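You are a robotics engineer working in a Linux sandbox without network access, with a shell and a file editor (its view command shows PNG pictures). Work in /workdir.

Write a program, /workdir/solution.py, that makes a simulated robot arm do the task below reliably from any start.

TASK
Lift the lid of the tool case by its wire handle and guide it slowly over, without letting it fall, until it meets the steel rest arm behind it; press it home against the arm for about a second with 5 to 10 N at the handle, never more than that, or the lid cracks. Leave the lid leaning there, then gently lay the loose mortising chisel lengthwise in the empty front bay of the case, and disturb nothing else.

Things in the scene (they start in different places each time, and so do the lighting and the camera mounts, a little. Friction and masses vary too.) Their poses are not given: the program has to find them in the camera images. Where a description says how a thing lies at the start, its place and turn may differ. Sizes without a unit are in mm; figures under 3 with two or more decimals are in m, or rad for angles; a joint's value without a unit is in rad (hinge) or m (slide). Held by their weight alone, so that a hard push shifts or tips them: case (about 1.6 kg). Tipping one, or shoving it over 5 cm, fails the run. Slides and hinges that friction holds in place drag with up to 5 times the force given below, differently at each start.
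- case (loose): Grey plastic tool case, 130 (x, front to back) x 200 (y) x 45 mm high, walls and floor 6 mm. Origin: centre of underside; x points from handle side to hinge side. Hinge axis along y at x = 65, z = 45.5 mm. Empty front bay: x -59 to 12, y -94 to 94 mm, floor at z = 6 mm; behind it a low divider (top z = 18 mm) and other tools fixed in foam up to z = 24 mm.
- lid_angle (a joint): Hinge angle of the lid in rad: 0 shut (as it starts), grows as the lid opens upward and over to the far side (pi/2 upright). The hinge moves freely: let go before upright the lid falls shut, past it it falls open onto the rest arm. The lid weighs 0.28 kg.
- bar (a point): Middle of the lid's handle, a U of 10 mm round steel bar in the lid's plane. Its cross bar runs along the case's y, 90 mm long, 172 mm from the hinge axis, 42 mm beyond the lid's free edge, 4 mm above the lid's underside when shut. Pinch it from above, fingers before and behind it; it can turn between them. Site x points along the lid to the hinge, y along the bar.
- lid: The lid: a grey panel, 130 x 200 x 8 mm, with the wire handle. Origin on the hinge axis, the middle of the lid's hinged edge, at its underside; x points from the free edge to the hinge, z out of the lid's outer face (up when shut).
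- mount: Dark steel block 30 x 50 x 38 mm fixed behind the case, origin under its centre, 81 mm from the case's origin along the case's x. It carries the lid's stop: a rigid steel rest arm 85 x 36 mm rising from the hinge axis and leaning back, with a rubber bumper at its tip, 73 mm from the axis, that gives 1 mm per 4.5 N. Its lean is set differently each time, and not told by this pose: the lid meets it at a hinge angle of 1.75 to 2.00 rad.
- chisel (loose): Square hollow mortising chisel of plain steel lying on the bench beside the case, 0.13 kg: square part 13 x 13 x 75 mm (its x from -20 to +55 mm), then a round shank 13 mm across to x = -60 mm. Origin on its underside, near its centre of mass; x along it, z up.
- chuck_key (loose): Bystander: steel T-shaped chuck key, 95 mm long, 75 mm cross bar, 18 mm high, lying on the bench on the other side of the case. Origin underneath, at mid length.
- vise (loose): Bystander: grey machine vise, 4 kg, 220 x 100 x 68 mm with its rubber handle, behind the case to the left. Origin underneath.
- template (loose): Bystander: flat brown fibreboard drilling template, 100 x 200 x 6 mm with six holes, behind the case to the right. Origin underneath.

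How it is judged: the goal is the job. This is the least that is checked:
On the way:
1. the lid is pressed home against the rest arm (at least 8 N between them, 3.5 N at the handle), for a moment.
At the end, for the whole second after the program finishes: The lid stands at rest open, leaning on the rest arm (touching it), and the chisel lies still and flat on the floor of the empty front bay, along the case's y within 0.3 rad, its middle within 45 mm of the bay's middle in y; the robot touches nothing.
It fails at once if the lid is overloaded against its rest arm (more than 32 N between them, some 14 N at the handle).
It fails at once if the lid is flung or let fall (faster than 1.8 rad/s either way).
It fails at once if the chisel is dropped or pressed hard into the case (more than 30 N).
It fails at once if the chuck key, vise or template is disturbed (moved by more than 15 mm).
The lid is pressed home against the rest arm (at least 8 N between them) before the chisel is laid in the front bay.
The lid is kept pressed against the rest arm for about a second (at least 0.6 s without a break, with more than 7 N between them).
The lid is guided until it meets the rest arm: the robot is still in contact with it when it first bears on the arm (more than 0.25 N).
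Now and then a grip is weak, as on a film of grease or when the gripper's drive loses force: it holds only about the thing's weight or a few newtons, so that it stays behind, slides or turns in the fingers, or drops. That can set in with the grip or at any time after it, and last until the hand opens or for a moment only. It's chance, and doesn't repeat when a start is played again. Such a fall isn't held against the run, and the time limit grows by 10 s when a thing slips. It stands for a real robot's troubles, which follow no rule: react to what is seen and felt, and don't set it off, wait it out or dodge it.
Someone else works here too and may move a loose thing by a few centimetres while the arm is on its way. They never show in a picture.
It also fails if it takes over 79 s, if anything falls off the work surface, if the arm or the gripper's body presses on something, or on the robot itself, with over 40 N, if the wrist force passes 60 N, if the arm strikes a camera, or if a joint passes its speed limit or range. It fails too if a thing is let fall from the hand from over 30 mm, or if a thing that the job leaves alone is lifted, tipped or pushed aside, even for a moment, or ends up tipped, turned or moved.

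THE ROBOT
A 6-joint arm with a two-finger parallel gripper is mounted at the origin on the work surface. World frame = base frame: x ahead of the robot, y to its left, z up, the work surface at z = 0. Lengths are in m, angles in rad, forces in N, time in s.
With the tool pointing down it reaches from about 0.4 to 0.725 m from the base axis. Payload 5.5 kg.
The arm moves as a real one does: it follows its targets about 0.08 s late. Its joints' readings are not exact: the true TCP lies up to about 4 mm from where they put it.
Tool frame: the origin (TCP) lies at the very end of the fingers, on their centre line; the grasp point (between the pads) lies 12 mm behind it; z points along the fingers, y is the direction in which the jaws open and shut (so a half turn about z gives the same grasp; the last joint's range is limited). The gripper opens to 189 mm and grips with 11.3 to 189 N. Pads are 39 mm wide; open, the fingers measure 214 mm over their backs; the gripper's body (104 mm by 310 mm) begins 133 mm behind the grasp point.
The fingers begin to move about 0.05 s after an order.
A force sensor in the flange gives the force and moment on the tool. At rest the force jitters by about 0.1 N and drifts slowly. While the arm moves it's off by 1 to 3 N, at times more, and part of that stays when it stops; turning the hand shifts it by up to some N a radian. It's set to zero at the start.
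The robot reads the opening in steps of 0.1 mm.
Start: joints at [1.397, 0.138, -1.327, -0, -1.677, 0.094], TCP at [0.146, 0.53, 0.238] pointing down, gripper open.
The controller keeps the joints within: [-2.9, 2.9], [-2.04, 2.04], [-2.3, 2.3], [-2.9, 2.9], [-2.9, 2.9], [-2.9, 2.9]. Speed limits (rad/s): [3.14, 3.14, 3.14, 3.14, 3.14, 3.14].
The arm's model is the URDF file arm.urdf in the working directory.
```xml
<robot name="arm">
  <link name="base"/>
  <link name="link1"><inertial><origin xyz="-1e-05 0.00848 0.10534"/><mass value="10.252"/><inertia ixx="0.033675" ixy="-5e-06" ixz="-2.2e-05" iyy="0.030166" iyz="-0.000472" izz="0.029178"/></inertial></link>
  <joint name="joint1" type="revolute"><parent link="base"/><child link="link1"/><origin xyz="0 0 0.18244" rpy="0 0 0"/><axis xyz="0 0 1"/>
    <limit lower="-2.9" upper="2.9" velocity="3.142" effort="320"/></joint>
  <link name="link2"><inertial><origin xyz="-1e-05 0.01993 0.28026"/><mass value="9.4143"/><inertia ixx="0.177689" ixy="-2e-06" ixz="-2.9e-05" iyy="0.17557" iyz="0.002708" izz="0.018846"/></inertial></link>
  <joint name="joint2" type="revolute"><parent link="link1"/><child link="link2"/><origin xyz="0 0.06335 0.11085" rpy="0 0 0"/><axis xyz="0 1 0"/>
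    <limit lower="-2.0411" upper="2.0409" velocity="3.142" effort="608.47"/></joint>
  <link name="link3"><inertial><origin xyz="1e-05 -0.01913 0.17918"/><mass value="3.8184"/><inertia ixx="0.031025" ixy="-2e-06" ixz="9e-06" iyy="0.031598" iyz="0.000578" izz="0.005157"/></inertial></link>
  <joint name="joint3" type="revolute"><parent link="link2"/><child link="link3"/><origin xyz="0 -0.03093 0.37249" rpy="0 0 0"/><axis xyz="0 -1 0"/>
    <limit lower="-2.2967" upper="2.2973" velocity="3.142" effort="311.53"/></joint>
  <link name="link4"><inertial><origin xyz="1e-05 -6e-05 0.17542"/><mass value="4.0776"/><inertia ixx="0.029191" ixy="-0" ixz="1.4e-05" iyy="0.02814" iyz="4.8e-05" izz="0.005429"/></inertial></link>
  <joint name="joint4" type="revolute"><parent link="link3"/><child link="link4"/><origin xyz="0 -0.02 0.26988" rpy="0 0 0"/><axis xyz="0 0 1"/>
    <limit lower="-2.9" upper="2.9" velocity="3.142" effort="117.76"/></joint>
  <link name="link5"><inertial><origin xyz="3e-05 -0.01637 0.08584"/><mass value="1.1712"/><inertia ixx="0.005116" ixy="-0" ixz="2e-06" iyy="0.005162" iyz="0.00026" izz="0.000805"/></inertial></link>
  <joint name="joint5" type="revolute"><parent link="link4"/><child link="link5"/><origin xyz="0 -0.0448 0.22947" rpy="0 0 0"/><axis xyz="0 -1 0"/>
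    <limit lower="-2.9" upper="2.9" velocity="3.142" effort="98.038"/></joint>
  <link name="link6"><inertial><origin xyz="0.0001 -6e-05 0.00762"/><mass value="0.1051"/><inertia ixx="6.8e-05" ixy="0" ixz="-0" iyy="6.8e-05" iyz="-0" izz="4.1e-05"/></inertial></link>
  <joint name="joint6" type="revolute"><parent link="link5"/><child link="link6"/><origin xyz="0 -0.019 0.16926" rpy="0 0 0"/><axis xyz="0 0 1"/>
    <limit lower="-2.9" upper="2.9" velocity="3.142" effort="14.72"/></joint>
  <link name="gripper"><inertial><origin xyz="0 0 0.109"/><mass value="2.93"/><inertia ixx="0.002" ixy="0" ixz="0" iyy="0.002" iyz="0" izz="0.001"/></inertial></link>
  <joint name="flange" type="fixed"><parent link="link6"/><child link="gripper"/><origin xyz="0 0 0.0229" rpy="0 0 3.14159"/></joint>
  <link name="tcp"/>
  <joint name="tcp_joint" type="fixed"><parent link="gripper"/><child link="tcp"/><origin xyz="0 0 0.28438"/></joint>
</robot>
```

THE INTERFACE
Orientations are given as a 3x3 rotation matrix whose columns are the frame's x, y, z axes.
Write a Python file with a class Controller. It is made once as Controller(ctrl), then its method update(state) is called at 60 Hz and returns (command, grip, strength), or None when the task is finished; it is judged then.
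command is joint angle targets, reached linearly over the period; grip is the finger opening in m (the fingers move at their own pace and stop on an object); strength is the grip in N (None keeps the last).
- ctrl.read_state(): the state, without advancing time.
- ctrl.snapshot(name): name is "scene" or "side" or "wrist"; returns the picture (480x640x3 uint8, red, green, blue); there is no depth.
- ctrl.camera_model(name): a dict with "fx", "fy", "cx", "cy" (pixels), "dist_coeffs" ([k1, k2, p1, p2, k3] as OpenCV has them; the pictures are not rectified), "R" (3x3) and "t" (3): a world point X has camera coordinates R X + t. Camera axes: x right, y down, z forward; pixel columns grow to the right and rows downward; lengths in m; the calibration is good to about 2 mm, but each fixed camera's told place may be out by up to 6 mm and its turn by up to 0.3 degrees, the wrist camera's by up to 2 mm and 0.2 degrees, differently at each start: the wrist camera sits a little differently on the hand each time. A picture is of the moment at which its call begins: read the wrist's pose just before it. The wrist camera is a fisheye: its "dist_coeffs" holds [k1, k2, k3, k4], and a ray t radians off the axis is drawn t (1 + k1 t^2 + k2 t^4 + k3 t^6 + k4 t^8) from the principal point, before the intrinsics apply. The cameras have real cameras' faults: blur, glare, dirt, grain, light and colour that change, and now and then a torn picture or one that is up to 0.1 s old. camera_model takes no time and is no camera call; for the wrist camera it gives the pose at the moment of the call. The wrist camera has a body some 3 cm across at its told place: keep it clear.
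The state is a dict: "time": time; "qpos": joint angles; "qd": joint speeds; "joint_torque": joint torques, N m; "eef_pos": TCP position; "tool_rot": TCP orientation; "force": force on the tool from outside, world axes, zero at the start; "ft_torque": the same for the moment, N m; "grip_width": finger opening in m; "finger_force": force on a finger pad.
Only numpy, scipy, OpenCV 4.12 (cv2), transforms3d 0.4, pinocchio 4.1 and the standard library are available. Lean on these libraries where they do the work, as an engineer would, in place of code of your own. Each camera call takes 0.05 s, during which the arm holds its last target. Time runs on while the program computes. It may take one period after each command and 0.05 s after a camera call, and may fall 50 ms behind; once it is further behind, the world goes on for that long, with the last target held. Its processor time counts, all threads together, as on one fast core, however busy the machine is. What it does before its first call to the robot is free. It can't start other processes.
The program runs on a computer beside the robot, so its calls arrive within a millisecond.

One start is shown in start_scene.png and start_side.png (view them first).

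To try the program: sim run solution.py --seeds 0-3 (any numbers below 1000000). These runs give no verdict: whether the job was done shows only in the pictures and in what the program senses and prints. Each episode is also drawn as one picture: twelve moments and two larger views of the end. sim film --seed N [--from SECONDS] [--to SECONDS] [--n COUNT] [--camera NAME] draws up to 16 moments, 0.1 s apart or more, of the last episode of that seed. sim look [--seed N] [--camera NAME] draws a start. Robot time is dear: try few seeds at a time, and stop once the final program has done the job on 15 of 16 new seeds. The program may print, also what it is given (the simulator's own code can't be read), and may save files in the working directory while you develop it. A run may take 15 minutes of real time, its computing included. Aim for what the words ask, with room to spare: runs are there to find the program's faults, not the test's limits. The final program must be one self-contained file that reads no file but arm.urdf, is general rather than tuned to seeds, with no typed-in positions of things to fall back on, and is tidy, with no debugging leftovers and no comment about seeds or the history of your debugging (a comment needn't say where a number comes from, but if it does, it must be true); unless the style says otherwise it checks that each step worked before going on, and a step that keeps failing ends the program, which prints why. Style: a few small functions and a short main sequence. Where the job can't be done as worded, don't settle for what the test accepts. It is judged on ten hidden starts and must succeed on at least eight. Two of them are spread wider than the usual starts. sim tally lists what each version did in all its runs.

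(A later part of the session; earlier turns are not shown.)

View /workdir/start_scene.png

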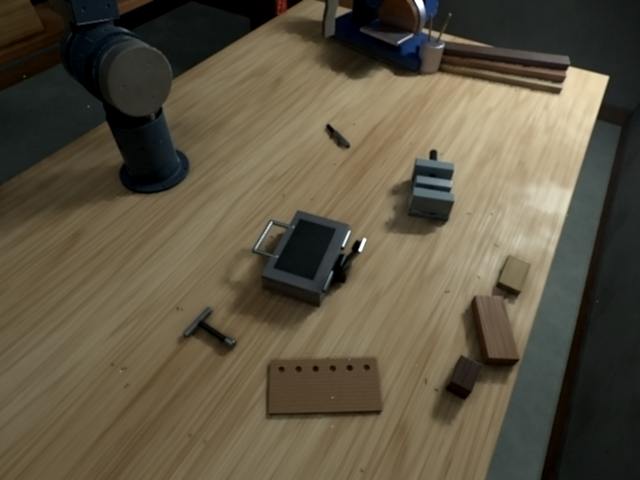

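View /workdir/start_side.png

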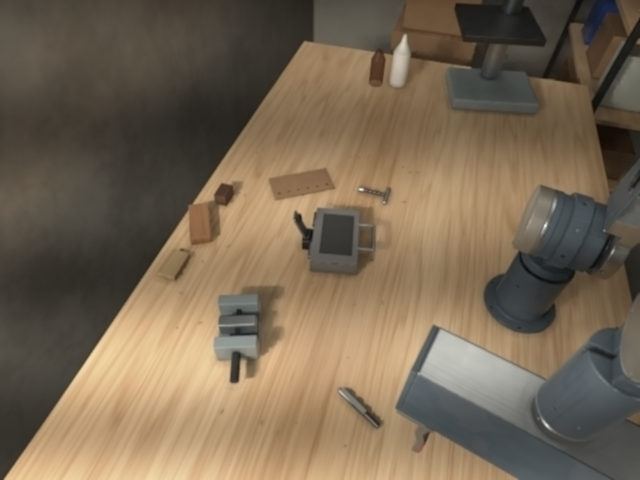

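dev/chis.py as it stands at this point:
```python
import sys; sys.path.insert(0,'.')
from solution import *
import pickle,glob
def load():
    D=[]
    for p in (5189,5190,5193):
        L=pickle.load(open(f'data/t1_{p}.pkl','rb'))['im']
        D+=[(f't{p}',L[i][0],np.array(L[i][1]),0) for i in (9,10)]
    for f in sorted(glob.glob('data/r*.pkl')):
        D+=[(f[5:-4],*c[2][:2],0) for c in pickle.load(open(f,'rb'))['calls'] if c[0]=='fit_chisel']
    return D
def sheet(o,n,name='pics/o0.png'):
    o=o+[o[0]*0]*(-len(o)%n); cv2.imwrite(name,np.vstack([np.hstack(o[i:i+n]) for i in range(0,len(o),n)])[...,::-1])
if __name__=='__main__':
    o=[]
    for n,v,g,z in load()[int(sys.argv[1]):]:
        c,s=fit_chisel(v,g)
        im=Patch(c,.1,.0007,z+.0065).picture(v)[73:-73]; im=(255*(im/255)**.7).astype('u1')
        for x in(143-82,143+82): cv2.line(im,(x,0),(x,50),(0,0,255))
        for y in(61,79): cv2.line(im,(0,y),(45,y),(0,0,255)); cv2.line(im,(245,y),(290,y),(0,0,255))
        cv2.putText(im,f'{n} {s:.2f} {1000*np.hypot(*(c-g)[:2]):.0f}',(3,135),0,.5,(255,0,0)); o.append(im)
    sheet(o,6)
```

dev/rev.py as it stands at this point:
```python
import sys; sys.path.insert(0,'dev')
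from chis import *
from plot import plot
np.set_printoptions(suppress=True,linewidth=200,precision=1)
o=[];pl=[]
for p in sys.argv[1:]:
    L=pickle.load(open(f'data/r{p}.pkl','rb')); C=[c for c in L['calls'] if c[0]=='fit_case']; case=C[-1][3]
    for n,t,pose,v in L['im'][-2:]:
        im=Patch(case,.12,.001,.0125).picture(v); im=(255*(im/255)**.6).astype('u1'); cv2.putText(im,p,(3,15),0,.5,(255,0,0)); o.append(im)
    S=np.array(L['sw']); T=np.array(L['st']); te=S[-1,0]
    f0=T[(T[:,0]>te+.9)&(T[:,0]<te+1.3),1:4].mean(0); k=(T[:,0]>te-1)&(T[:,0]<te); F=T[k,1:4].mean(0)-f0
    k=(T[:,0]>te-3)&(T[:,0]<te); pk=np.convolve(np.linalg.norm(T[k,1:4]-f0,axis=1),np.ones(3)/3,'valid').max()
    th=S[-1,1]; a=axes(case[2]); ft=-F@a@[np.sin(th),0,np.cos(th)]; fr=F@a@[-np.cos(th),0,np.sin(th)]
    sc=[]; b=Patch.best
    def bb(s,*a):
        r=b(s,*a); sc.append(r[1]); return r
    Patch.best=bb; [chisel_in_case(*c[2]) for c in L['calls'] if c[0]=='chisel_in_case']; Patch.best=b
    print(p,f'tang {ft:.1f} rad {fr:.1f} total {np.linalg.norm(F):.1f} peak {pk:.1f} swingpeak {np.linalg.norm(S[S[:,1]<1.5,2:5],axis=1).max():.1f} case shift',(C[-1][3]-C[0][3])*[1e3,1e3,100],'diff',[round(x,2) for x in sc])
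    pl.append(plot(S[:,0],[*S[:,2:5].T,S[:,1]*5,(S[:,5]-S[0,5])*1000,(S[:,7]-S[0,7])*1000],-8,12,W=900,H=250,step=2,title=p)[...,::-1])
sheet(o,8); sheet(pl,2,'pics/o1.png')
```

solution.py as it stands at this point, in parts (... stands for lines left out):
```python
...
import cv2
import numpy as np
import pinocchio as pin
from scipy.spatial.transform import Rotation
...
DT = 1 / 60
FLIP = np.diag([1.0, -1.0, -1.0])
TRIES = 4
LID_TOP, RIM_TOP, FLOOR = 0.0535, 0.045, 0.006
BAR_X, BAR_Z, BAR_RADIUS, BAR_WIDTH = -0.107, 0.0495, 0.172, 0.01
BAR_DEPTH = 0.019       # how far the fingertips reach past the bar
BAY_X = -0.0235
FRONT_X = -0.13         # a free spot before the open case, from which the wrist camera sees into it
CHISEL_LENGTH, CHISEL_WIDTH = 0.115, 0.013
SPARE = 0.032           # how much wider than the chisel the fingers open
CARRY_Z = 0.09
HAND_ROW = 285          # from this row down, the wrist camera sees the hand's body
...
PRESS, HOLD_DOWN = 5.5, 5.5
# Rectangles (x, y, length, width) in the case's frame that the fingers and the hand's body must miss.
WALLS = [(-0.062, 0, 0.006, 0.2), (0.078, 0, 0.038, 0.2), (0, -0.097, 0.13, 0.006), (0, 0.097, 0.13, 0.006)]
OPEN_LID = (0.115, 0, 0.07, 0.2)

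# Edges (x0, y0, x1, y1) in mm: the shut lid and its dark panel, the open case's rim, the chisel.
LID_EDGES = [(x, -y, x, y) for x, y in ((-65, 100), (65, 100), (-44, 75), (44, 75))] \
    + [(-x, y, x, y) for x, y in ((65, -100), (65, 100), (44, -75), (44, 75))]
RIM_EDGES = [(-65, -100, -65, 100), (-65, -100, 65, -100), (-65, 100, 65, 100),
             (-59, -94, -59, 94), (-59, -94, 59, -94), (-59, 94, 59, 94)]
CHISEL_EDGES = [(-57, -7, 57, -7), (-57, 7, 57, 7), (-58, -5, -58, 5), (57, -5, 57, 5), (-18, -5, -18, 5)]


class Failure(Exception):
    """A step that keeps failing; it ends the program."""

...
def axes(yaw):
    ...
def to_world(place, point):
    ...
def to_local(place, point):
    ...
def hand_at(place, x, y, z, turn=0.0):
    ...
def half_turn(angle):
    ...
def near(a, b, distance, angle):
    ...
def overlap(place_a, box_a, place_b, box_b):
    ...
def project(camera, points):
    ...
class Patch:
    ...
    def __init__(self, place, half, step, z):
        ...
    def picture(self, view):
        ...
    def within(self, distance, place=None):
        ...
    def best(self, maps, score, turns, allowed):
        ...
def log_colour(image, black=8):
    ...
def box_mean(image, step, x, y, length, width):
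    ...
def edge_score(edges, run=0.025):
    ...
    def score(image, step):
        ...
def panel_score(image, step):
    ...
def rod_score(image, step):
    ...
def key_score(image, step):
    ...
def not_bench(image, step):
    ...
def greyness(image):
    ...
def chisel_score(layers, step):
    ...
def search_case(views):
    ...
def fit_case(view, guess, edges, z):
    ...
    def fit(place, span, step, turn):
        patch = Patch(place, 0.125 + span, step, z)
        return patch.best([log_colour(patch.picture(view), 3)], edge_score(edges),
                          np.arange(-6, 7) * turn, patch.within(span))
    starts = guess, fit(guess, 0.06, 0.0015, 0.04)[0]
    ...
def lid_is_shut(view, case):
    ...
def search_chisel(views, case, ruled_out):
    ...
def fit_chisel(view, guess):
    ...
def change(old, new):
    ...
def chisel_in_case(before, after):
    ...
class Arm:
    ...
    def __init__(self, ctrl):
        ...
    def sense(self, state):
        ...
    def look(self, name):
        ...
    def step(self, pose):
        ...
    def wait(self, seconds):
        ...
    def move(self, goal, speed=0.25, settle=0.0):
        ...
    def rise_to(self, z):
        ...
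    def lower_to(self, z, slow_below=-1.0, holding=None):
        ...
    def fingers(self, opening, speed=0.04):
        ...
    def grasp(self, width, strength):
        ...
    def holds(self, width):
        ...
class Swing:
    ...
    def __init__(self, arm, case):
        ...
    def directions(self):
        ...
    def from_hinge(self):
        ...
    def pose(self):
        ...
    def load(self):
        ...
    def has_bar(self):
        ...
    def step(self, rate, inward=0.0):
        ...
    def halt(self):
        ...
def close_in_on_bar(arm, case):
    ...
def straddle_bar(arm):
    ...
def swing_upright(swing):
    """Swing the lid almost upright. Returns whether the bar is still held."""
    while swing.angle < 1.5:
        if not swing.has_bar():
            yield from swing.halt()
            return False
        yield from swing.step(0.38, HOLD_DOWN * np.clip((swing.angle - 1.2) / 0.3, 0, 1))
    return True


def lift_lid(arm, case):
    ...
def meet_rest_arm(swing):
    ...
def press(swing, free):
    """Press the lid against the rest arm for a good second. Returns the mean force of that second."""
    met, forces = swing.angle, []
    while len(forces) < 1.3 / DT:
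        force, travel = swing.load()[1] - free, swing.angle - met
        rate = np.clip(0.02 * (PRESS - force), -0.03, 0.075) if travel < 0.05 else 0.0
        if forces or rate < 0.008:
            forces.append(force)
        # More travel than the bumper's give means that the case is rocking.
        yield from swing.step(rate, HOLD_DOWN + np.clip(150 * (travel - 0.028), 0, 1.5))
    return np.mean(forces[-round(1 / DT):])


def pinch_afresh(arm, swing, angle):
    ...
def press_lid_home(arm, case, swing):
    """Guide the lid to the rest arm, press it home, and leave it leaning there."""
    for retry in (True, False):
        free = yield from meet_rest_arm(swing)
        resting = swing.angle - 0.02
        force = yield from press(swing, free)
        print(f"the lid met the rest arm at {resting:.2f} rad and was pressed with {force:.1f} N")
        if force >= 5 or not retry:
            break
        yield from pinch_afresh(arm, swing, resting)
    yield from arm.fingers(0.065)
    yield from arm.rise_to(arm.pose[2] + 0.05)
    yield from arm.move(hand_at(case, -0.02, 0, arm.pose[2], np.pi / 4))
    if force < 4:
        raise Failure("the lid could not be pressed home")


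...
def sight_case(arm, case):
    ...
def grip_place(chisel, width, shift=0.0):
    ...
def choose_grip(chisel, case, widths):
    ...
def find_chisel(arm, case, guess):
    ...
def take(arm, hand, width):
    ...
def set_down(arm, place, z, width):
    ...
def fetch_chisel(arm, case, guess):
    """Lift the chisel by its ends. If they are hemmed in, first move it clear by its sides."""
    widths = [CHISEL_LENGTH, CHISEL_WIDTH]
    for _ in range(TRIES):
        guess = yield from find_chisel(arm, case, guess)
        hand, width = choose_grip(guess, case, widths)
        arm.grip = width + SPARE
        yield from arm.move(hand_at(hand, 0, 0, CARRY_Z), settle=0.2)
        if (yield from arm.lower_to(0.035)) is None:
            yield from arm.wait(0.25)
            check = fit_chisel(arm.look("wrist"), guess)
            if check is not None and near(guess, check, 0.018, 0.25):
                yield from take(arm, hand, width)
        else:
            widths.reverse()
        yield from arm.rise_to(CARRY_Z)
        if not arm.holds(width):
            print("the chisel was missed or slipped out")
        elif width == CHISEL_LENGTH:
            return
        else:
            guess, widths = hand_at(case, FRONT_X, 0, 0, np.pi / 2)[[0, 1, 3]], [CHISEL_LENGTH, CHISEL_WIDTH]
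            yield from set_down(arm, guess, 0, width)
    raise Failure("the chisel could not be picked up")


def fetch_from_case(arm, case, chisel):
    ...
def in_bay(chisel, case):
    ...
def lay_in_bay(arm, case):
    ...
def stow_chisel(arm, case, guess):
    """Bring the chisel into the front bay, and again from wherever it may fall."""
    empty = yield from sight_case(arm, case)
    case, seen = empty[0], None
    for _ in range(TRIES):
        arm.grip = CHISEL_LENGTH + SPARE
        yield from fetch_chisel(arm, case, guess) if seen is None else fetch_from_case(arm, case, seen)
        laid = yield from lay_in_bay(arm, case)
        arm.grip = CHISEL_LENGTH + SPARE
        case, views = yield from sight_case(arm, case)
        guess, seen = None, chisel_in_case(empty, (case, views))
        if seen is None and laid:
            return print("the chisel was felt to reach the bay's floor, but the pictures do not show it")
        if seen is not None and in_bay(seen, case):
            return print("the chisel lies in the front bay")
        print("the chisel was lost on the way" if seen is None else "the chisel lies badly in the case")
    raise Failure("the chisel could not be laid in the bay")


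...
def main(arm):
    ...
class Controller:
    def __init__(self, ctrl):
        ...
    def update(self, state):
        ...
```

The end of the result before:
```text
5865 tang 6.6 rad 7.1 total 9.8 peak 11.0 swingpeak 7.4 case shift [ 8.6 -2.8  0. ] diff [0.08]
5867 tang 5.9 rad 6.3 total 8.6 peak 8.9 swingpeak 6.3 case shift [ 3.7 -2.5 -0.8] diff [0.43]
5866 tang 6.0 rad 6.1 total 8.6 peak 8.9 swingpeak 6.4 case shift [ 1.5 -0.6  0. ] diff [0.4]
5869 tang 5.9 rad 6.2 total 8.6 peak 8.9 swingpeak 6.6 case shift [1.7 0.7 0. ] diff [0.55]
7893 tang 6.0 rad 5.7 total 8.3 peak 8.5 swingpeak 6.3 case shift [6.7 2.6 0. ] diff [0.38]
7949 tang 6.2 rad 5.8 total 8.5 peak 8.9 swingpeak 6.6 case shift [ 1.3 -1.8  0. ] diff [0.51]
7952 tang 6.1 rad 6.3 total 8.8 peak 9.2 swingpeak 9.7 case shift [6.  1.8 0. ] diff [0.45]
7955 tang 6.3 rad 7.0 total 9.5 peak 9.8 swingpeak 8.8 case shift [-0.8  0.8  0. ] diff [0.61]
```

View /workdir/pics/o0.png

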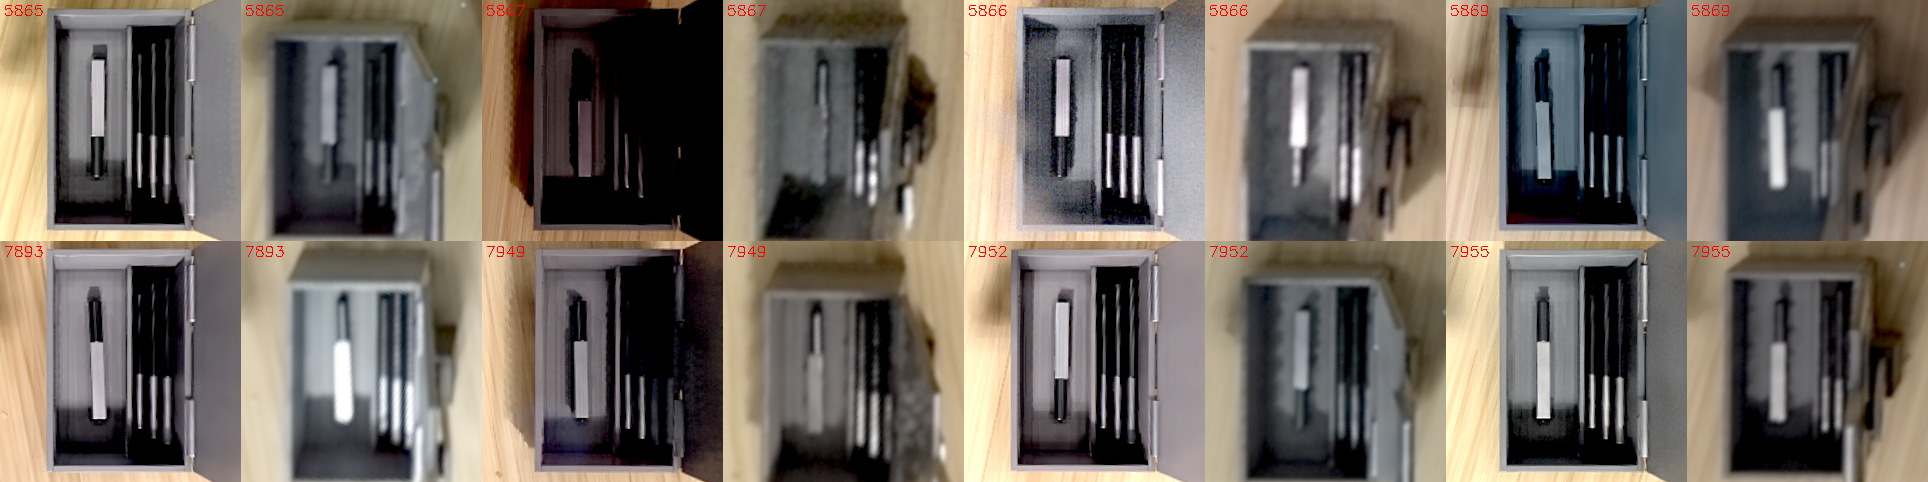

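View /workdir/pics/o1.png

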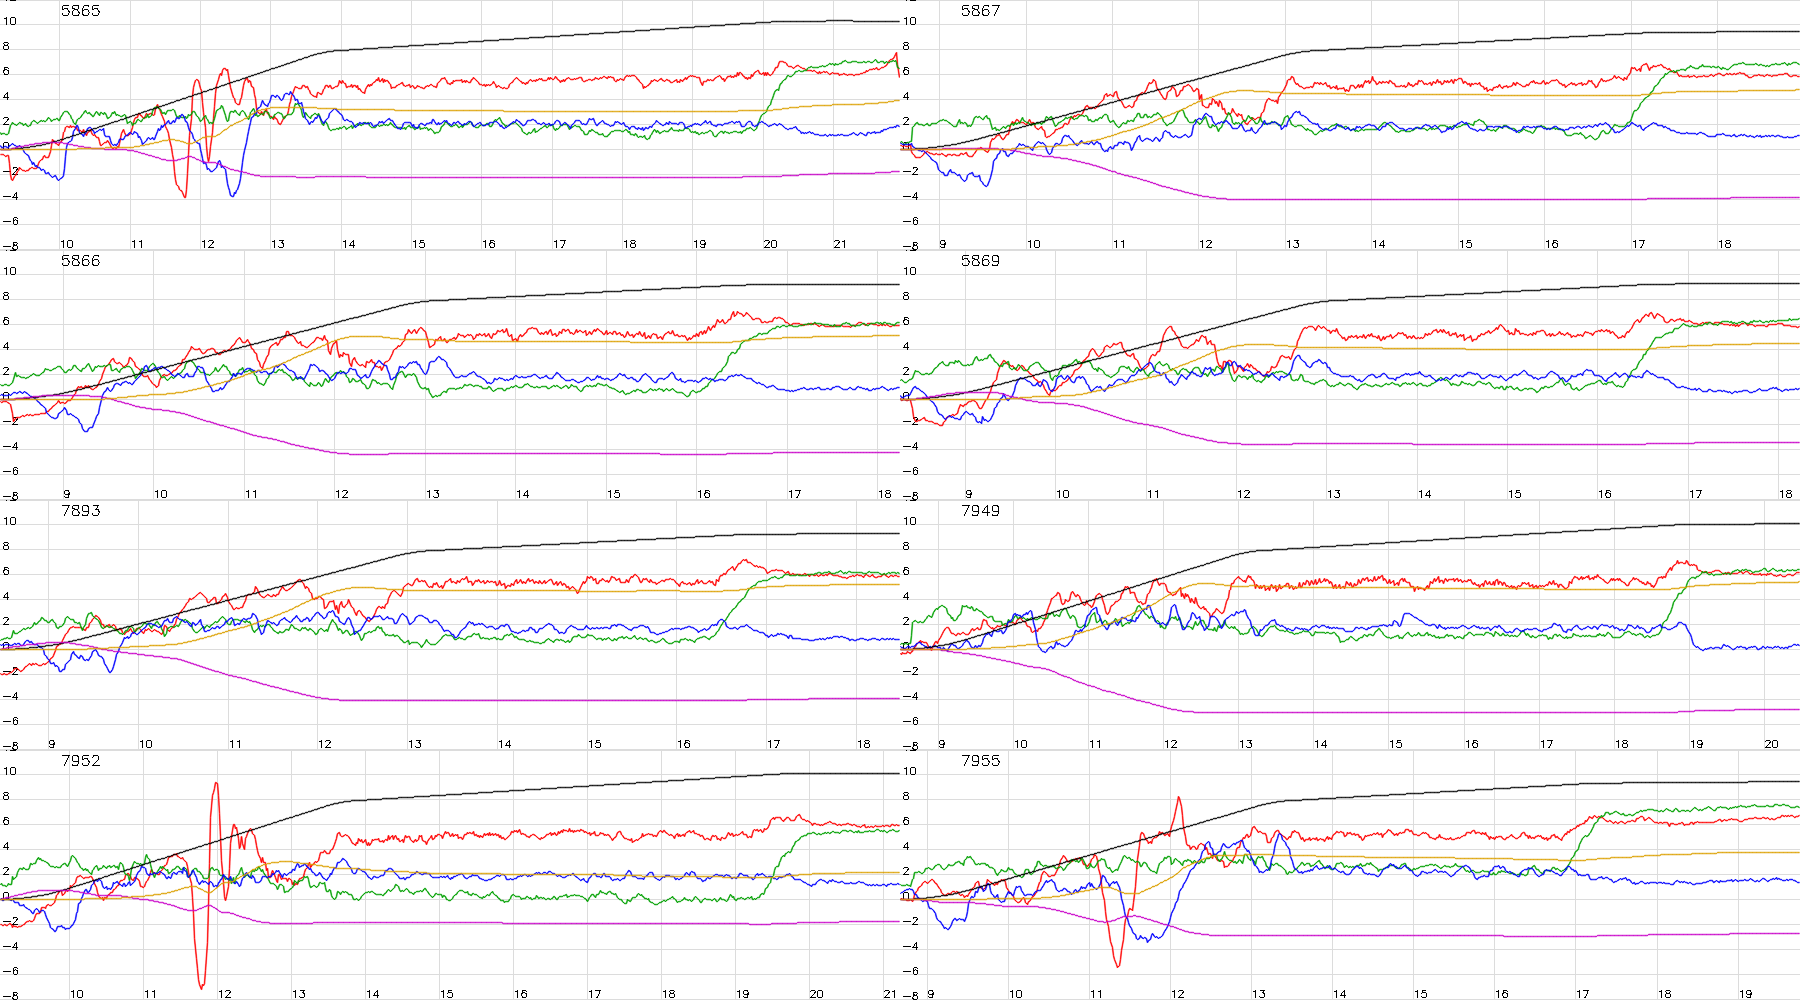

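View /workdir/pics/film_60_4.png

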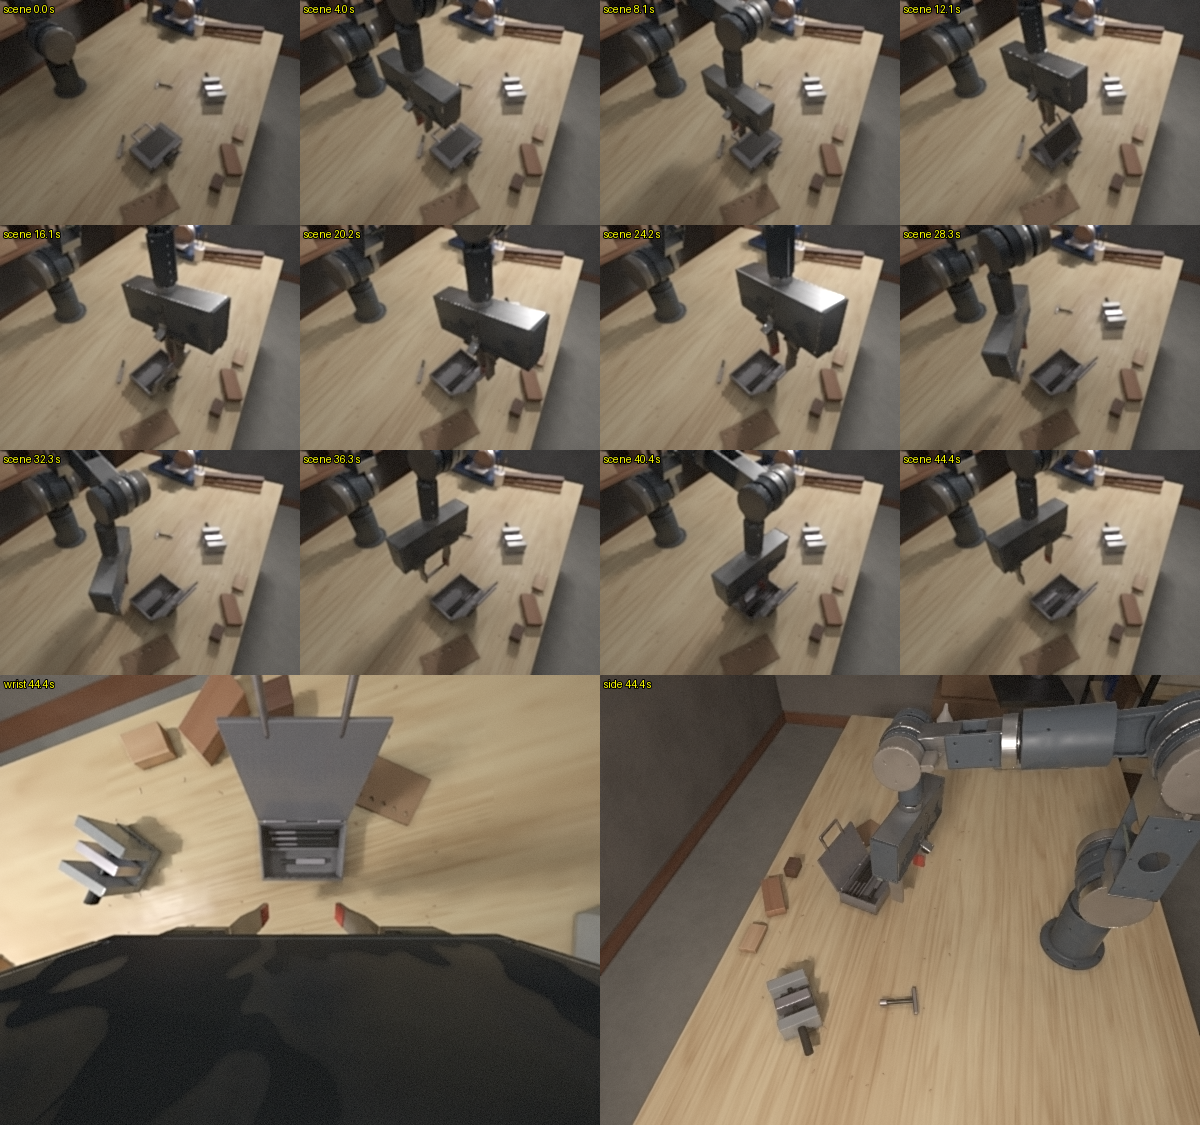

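```bash
cd /workdir; cat > dev/rim.py <<'E'
import sys; sys.path.insert(0,'dev')
from chis import *
from multiprocessing import Pool
np.set_printoptions(suppress=True,linewidth=200,precision=0)
D=[]
for f in sorted(glob.glob('data/r*.pkl'))+sorted(glob.glob('data/old/r264*.pkl')):
    C=[c for c in pickle.load(open(f,'rb'))['calls'] if c[0]=='fit_case']
    D+=[(c[2][0],C[0][3] if len(C[0][3])==3 else C[0][3][0]) for c in C if c[2][3]==RIM_TOP]
def ev(E): return np.array([to_local(g,[*fit_case(v,g+[.003,0,0],E,RIM_TOP)[:2],0])[:2]*1000 for v,g in D]).T
with Pool(4) as p:
    for r in p.map(ev,[RIM_EDGES,RIM_EDGES+[(59,-94,59,94)],RIM_EDGES+[(-65,-100,-65,100)],RIM_EDGES+[(-65,-100,-65,100),(59,-94,59,94),(63,-94,63,94)]]): print(r)
E
OMP_NUM_THREADS=1 python3 dev/rim.py
```

```text
[[ 3.  9.  9.  1.  1.  6.  4.  4.  4.  2.  1.  1.  6.  7.  7.  1.  1.  1.  5.  5.  5. -1. -1. -1. -0. -0. -0.  1.  0.  1.  1.  1.  1. -1. -1. -1.]
 [-0. -1. -1. -1. -1. -1. -2. -2. -2.  1.  1.  1.  2.  2.  2. -2. -2. -2.  3.  3.  3.  1.  1.  1.  1.  1.  1.  1.  1.  0. -0. -0. -1.  1.  1.  1.]]
[[ 3.  8.  8.  6.  6.  6.  4.  4.  4.  1.  1.  1.  1.  1.  1.  1.  1.  1.  5.  5.  5. -1. -1. -1. -1. -1. -1.  5.  0.  1.  1.  1.  1. -1. -1. -1.]
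 [-0. -1. -1. -1. -1. -1. -3. -2. -2.  1.  1.  1.  2.  2.  2. -2. -2. -2.  3.  3.  3.  1.  1.  1.  1.  1.  1.  1.  1.  0. -0. -0. -1.  1.  1.  1.]]
[[  9.   9.   9.   6.   6.   6.   3.   4.   4.   2.   9.  10.   6.   7.   7.   1.   1.   1.   5.   5.   5.  -1.  -1.  -1.   5.   5.   6. -48.   0.   1.   1.   1.   1.  -1.   5.  -1.]
 [ -1.  -1.  -1.  -1.  -1.  -1.  -3.  -2.  -2.   1.   1.   1.   2.   2.   2.  -2.  -2.  -2.   3.   3.   3.   1.   1.   1.   1.   1.   1.   1.   1.   0.  -0.  -0.  -1.   1.   1.   1.]]
[[ 3.  8.  8.  6.  6.  6.  4.  4.  4.  1.  1.  1.  6.  6.  6.  1.  1.  1.  5.  5.  5. -1. -1. -1.  4.  4.  4.  5.  1.  1.  1.  1.  0. -1.  4. -1.]
 [-0. -1. -1. -1. -1. -1. -2. -2. -2.  1.  1.  1.  2.  2.  2. -2. -2. -2.  3.  3.  3.  1.  1.  1.  1.  1.  1.  1.  1.  0. -0. -0. -1.  1.  1.  1.]]
```

```bash
cd /workdir; python3 - <<'E'
exec(open('dev/rim.py').read().split('def ev')[0])
o=[]
for i in (1,4,7,13,19,10,27,16):
    v,g=D[i]; c=fit_case(v,g,RIM_EDGES,RIM_TOP)
    im=Patch(g,.115,.0005,RIM_TOP).picture(v); im=(255*(im/255)**.6).astype('u1')
    for x in(-65,-59,59,65): cv2.line(im,(230+2*x,200),(230+2*x,260),(0,255,0))
    for y in(-100,-94,94,100): cv2.line(im,(200,230+2*y),(260,230+2*y),(0,255,0))
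    cv2.putText(im,str(to_local(g,[*c[:2],0])[:2]*1000),(3,15),0,.5,(255,0,0)); o.append(im)
sheet(o,4)
E
```

View /workdir/pics/o0.png

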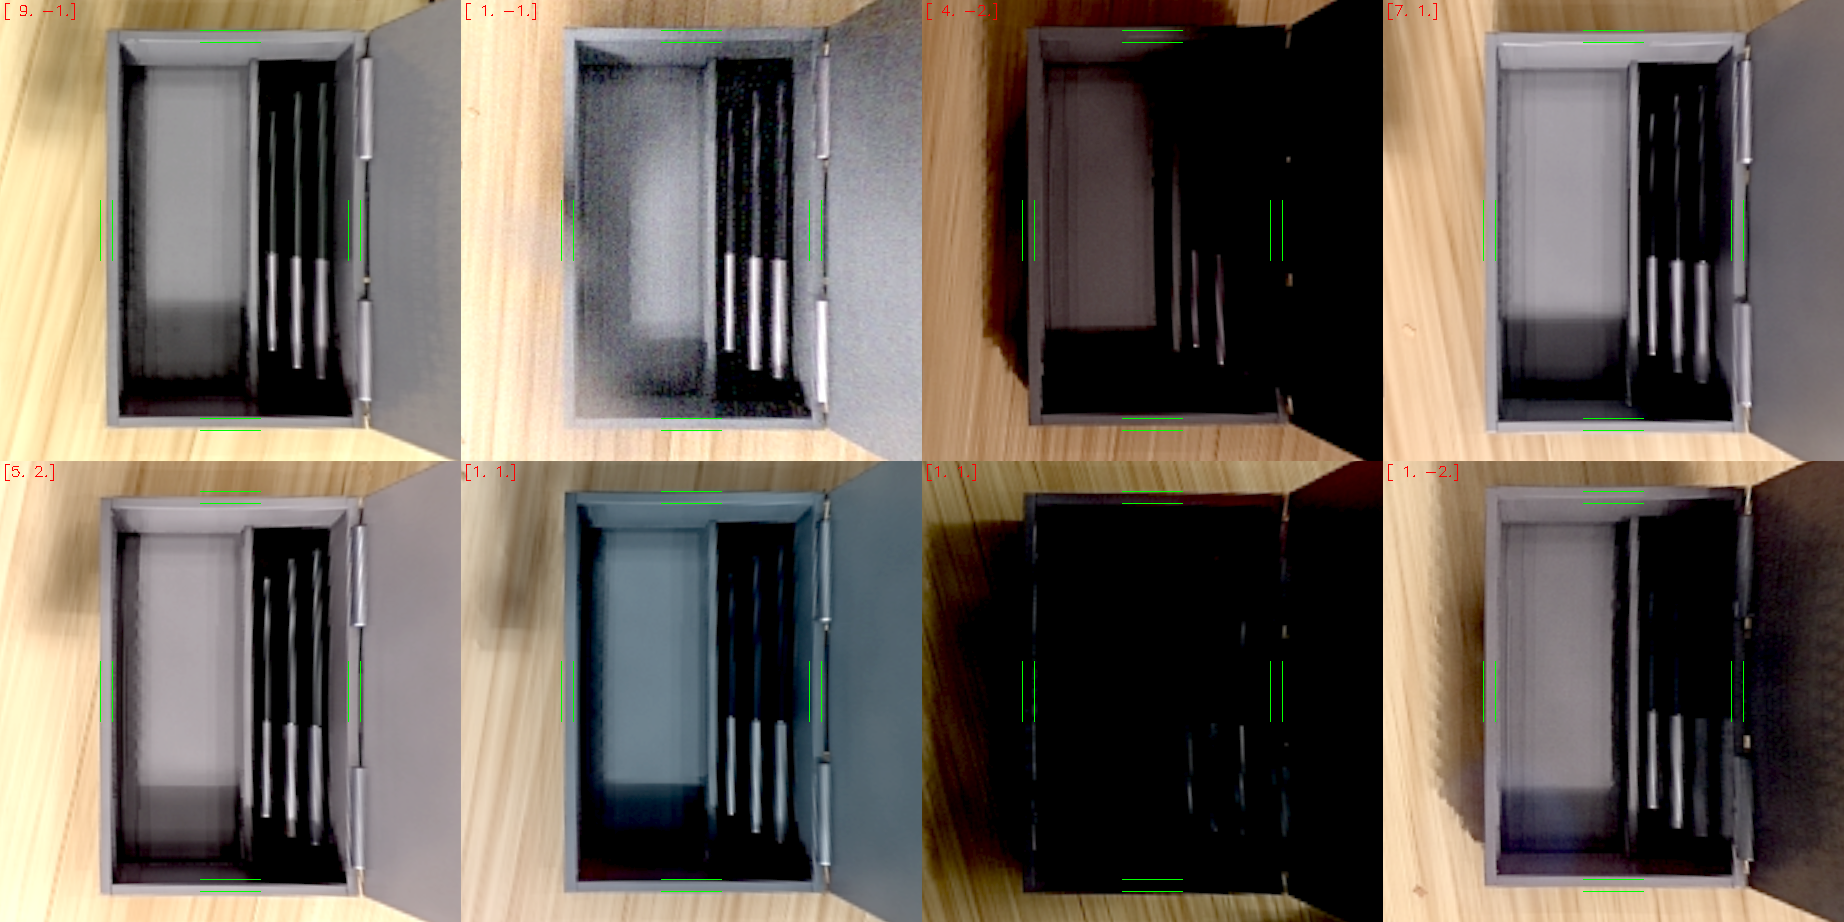

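```bash
cd /workdir; python3 - <<'E'
s=open('solution.py').read()
a='''        return patch.best([log_colour(patch.picture(view), 3)], edge_score(edges),
                          np.arange(-6, 7) * turn, patch.within(span))
    starts'''
assert a in s
s=s.replace(a,'''        return patch.best([log_colour(patch.picture(view), black)], edge_score(edges),
                          np.arange(-6, 7) * turn, patch.within(span))
    black = 1 + 0.15 * float(Patch(guess, 0.12, 0.005, z).picture(view).mean())
    starts''')
a="rate = np.clip(0.02 * (PRESS - force), -0.03, 0.075) if travel < 0.05 else 0.0"
assert a in s
s=s.replace(a,"rate = np.clip(0.02 * (PRESS - force), 0, 0.075) if travel < 0.05 else 0.0")
s=s.replace("np.clip(150 * (travel - 0.028), 0, 1.5)","np.clip(100 * (travel - 0.033), 0, 1)").replace("1.3 / DT","1.15 / DT")
open('solution.py','w').write(s)
E
sed -i 's/p.map(ev,\[RIM_EDGES,.*\]): print/p.map(ev,[RIM_EDGES,RIM_EDGES+[(59,-94,59,94)],RIM_EDGES+[(65,-100,65,100)]]): print/' dev/rim.py; OMP_NUM_THREADS=1 python3 dev/rim.py
```

```text
[[ 3.  3.  3.  1.  1.  2.  4.  4.  4.  1.  1.  1.  6.  7.  1.  1.  1.  1.  5.  5.  5. -1. -1. -1. -0. -0. -0.  1.  0.  1.  1.  1.  1. -1. -1. -1.]
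 [-0. -0. -1. -1. -1. -1. -2. -2. -2.  1.  1.  1.  2.  2.  2. -2. -2. -2.  3.  3.  3.  1.  1.  1.  1.  1.  1.  1.  1.  0. -0. -0. -1.  1.  1.  1.]]
[[ 3.  3.  3.  6.  6. -0.  4.  4.  4.  1.  1.  1.  1.  1.  1.  1.  1.  1.  5.  5.  5. -1. -1. -1. -1. -1. -1.  5.  0.  1.  1.  1.  1. -1. -1. -1.]
 [-0. -0. -1. -1. -1. -1. -3. -2. -2.  1.  1.  1.  2.  2.  2. -2. -2. -2.  3.  3.  3.  1.  1.  1.  1.  1.  1.  1.  1.  0. -0. -0. -1.  1.  1.  1.]]
[[ 3.  3.  4.  1.  1.  1.  4.  4.  4.  1.  1.  1.  1.  1.  1.  0.  0.  1. -1. -1. -1. -1. -1. -1. -1. -1. -1.  1. -0.  1.  1.  1.  1. -1. -1. -1.]
 [-0. -0. -1. -1. -1. -1. -2. -2. -2.  1.  1.  1.  2.  2.  2. -2. -2. -2.  3.  3.  3.  1.  1.  1.  1.  1.  1.  1.  1.  0. -0. -0. -1.  1.  1.  1.]]
```

```bash
cd /workdir; python3 - <<'E'
s=open('solution.py').read()
s=s.replace("(-65, 100, 65, 100),\n","(-65, 100, 65, 100), (65, -100, 65, 100),\n")
open('solution.py','w').write(s)
t=open('dev/tail.py').read()
def mk(n,*pairs):
    x=s
    for a,b in pairs:
        assert a in x,a
        x=x.replace(a,b)
    open(f'dev/f{n}.py','w').write(x+t)
mk('A',("        if not swing.has_bar():\n","        if swing.angle>.02 and not hasattr(swing.arm,'x'):\n            swing.arm.x=1; swing.arm.grip=.02\n        if swing.angle>.22 and swing.arm.grip==.02: swing.arm.grip=0\n        if not swing.has_bar():\n"),("if force >= 5 or not retry","if not retry"))
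mk('C',("    widths = [CHISEL_LENGTH, CHISEL_WIDTH]\n    for","    widths = [CHISEL_WIDTH]\n    for"))
mk('D',("        laid = yield from lay_in_bay(arm, case)\n","        if _==0:\n            yield from arm.move(hand_at(case,-.095,0.02,.022,.1)); yield from arm.fingers(.13); yield from arm.rise_to(CARRY_Z)\n        laid = yield from lay_in_bay(arm, case)\n"))
mk('E',("        laid = yield from lay_in_bay(arm, case)\n","        if _==0:\n            yield from arm.move(hand_at(case,.015,0.0,.09,.05)); yield from arm.lower_to(0,.035); yield from arm.fingers(.13); yield from arm.rise_to(CARRY_Z)\n        laid = yield from lay_in_bay(arm, case)\n"))
E
(sim run dev/fA.py --seeds 12; sim run dev/fC.py --seeds 13; sim run dev/fD.py --seeds 14; sim run dev/fE.py --seeds 15) 2>&1
```

```text
seed 12: ran (70.72 s, 2.23 s of it while the program computed)
  peaks (forces smoothed over 0.04 s; joint_speed as a share of its limit): {'wrist_N': 17.36, 'joint_speed': 0.56}
  printed:
    [12.0] the handle was missed or slipped out
    [31.4] the lid met the rest arm at 2.02 rad and was pressed with 5.4 N
    [46.5] the lid met the rest arm at 2.03 rad and was pressed with 5.4 N
    [69.1] the chisel lies in the front bay
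    [69.1] data/r14692.pkl
seed 12 drawn, picture: /workdir/pics/film_61_12.png
1 run
seed 13: ran (60.73 s, 2.71 s of it while the program computed)
  peaks (forces smoothed over 0.04 s; joint_speed as a share of its limit): {'wrist_N': 15.67, 'joint_speed': 0.57}; upsets: ['case was moved 32 mm at 2.6 s']
  printed:
    [20.4] the lid met the rest arm at 1.98 rad and was pressed with 5.3 N
    [59.0] the chisel lies in the front bay
    [59.0] data/r15991.pkl
seed 13 drawn, picture: /workdir/pics/film_62_13.png
1 run
seed 14: ran (61.36 s, 3.11 s of it while the program computed)
  peaks (forces smoothed over 0.04 s; joint_speed as a share of its limit): {'wrist_N': 13.34, 'joint_speed': 0.51}
  printed:
    [20.7] the lid met the rest arm at 2.00 rad and was pressed with 5.3 N
    [38.2] the chisel was lost on the way
    [59.6] the chisel lies in the front bay
    [59.6] data/r17173.pkl
seed 14 drawn, picture: /workdir/pics/film_63_14.png
1 run
seed 15: ran (43.33 s, 1.66 s of it while the program computed)
  peaks (forces smoothed over 0.04 s; joint_speed as a share of its limit): {'wrist_N': 12.31, 'joint_speed': 0.56}
  printed:
    [20.6] the lid met the rest arm at 2.00 rad and was pressed with 5.4 N
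    [41.7] the chisel lies in the front bay
    [41.7] data/r18668.pkl
seed 15 drawn, picture: /workdir/pics/film_64_15.png
1 run
```

View /workdir/pics/film_64_15.png

View /workdir/pics/film_62_13.png

```bash
cd /workdir; python3 dev/rev.py 14692 15991 17173 18668
```

View /workdir/pics/o0.png

View /workdir/pics/o1.png

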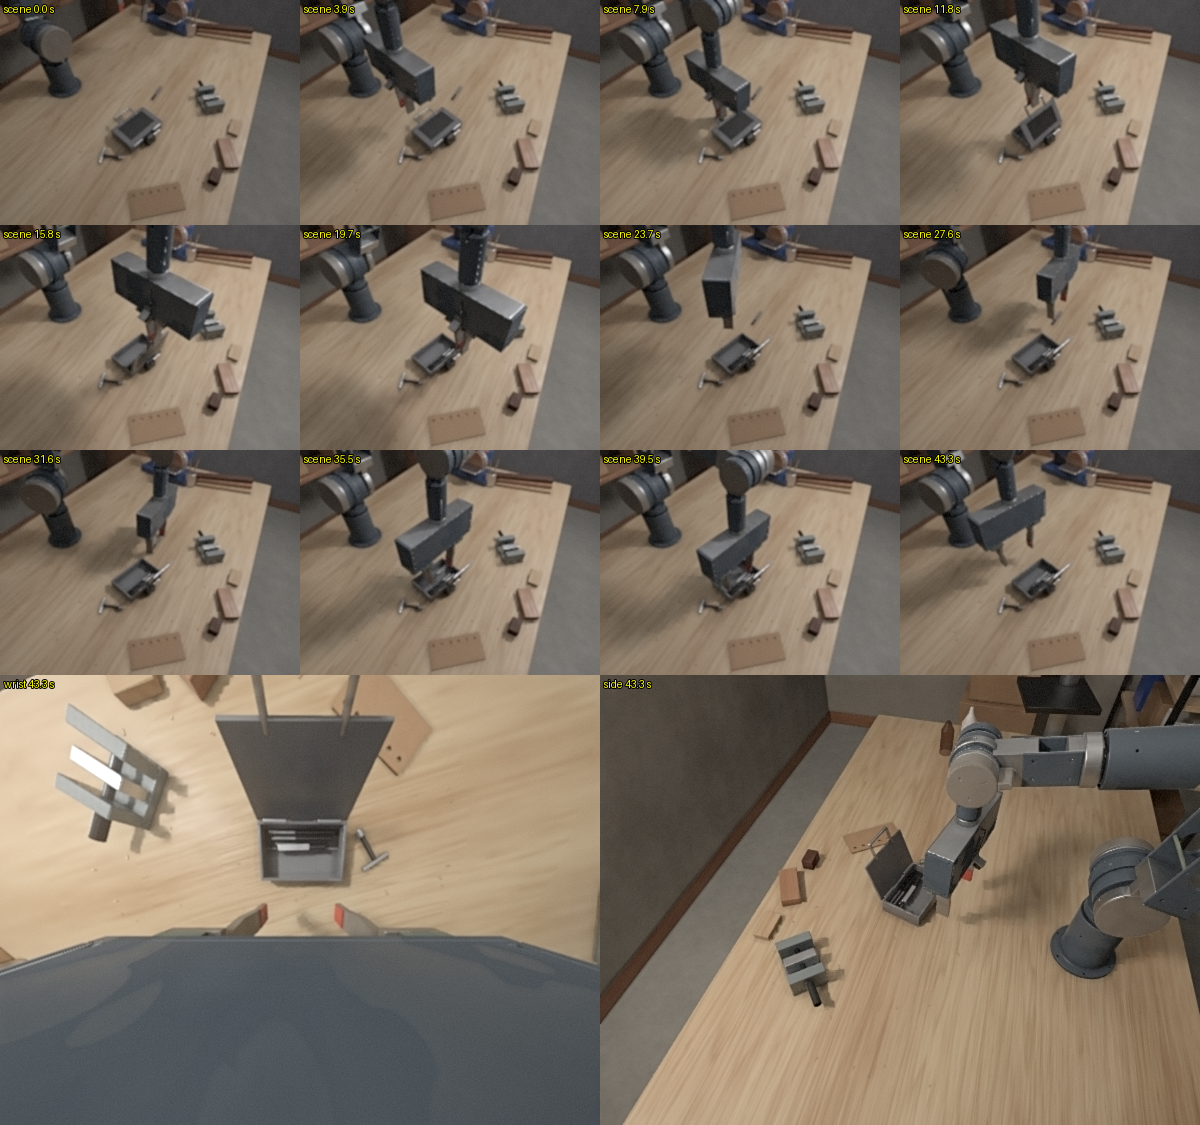

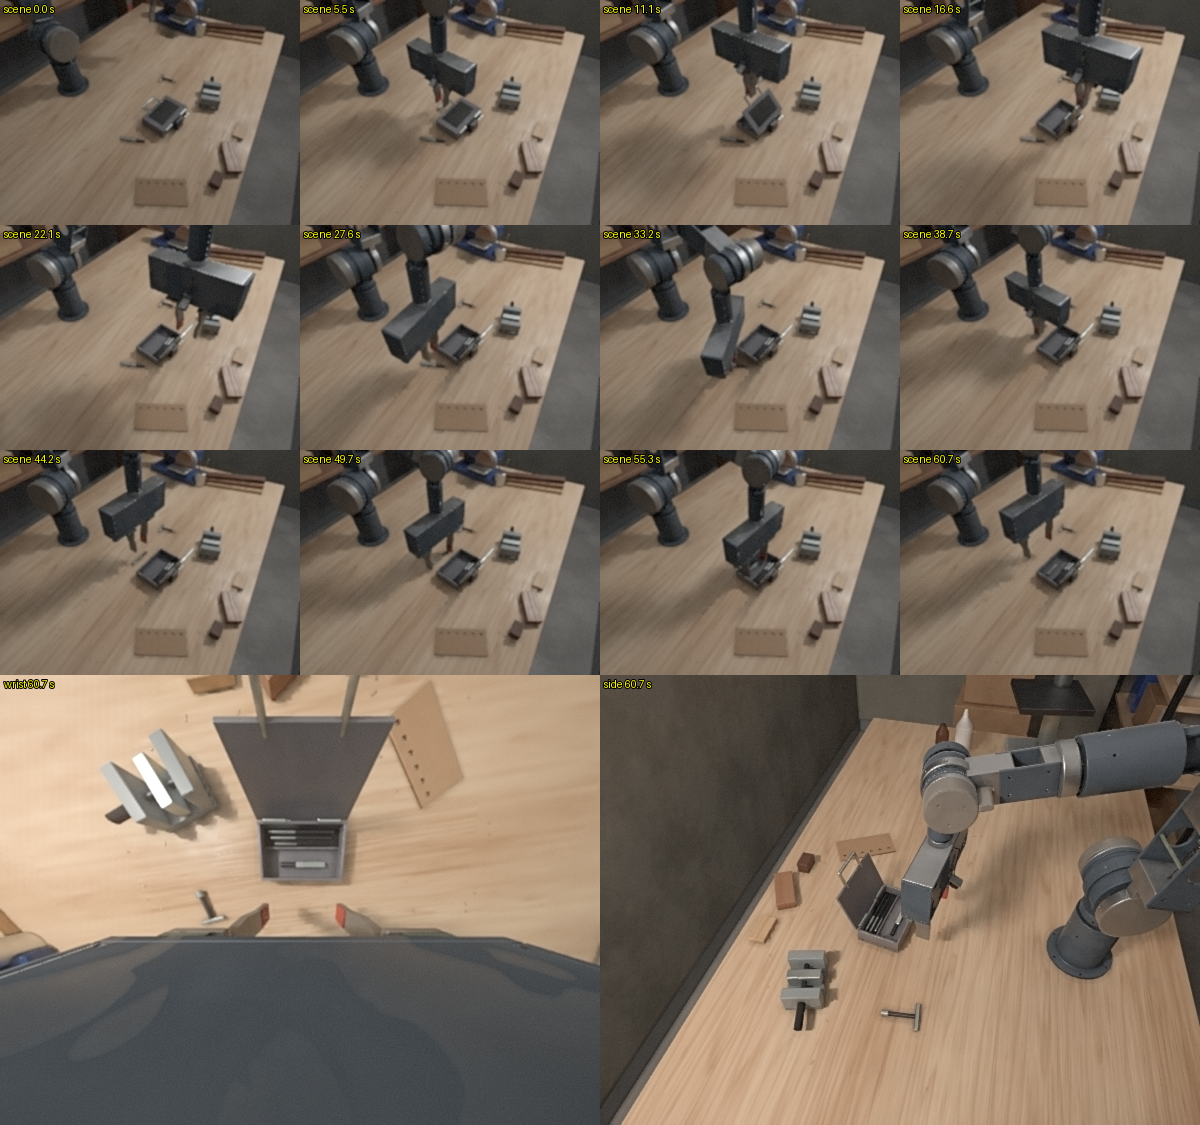

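```text
14692 tang 5.9 rad 6.0 total 8.4 peak 9.1 swingpeak 18.2 case shift [ 2.  -0.4 -1.6] diff [0.46]
15991 tang 6.4 rad 6.3 total 9.1 peak 9.3 swingpeak 6.8 case shift [ 0.3 -1.6  0. ] diff [0.49]
17173 tang 6.0 rad 6.0 total 8.5 peak 8.8 swingpeak 6.3 case shift [-1.  -0.2  0. ] diff [0.12, 0.48]
18668 tang 6.2 rad 5.8 total 8.5 peak 8.9 swingpeak 6.5 case shift [1.5 1.6 0. ] diff [0.67]
```

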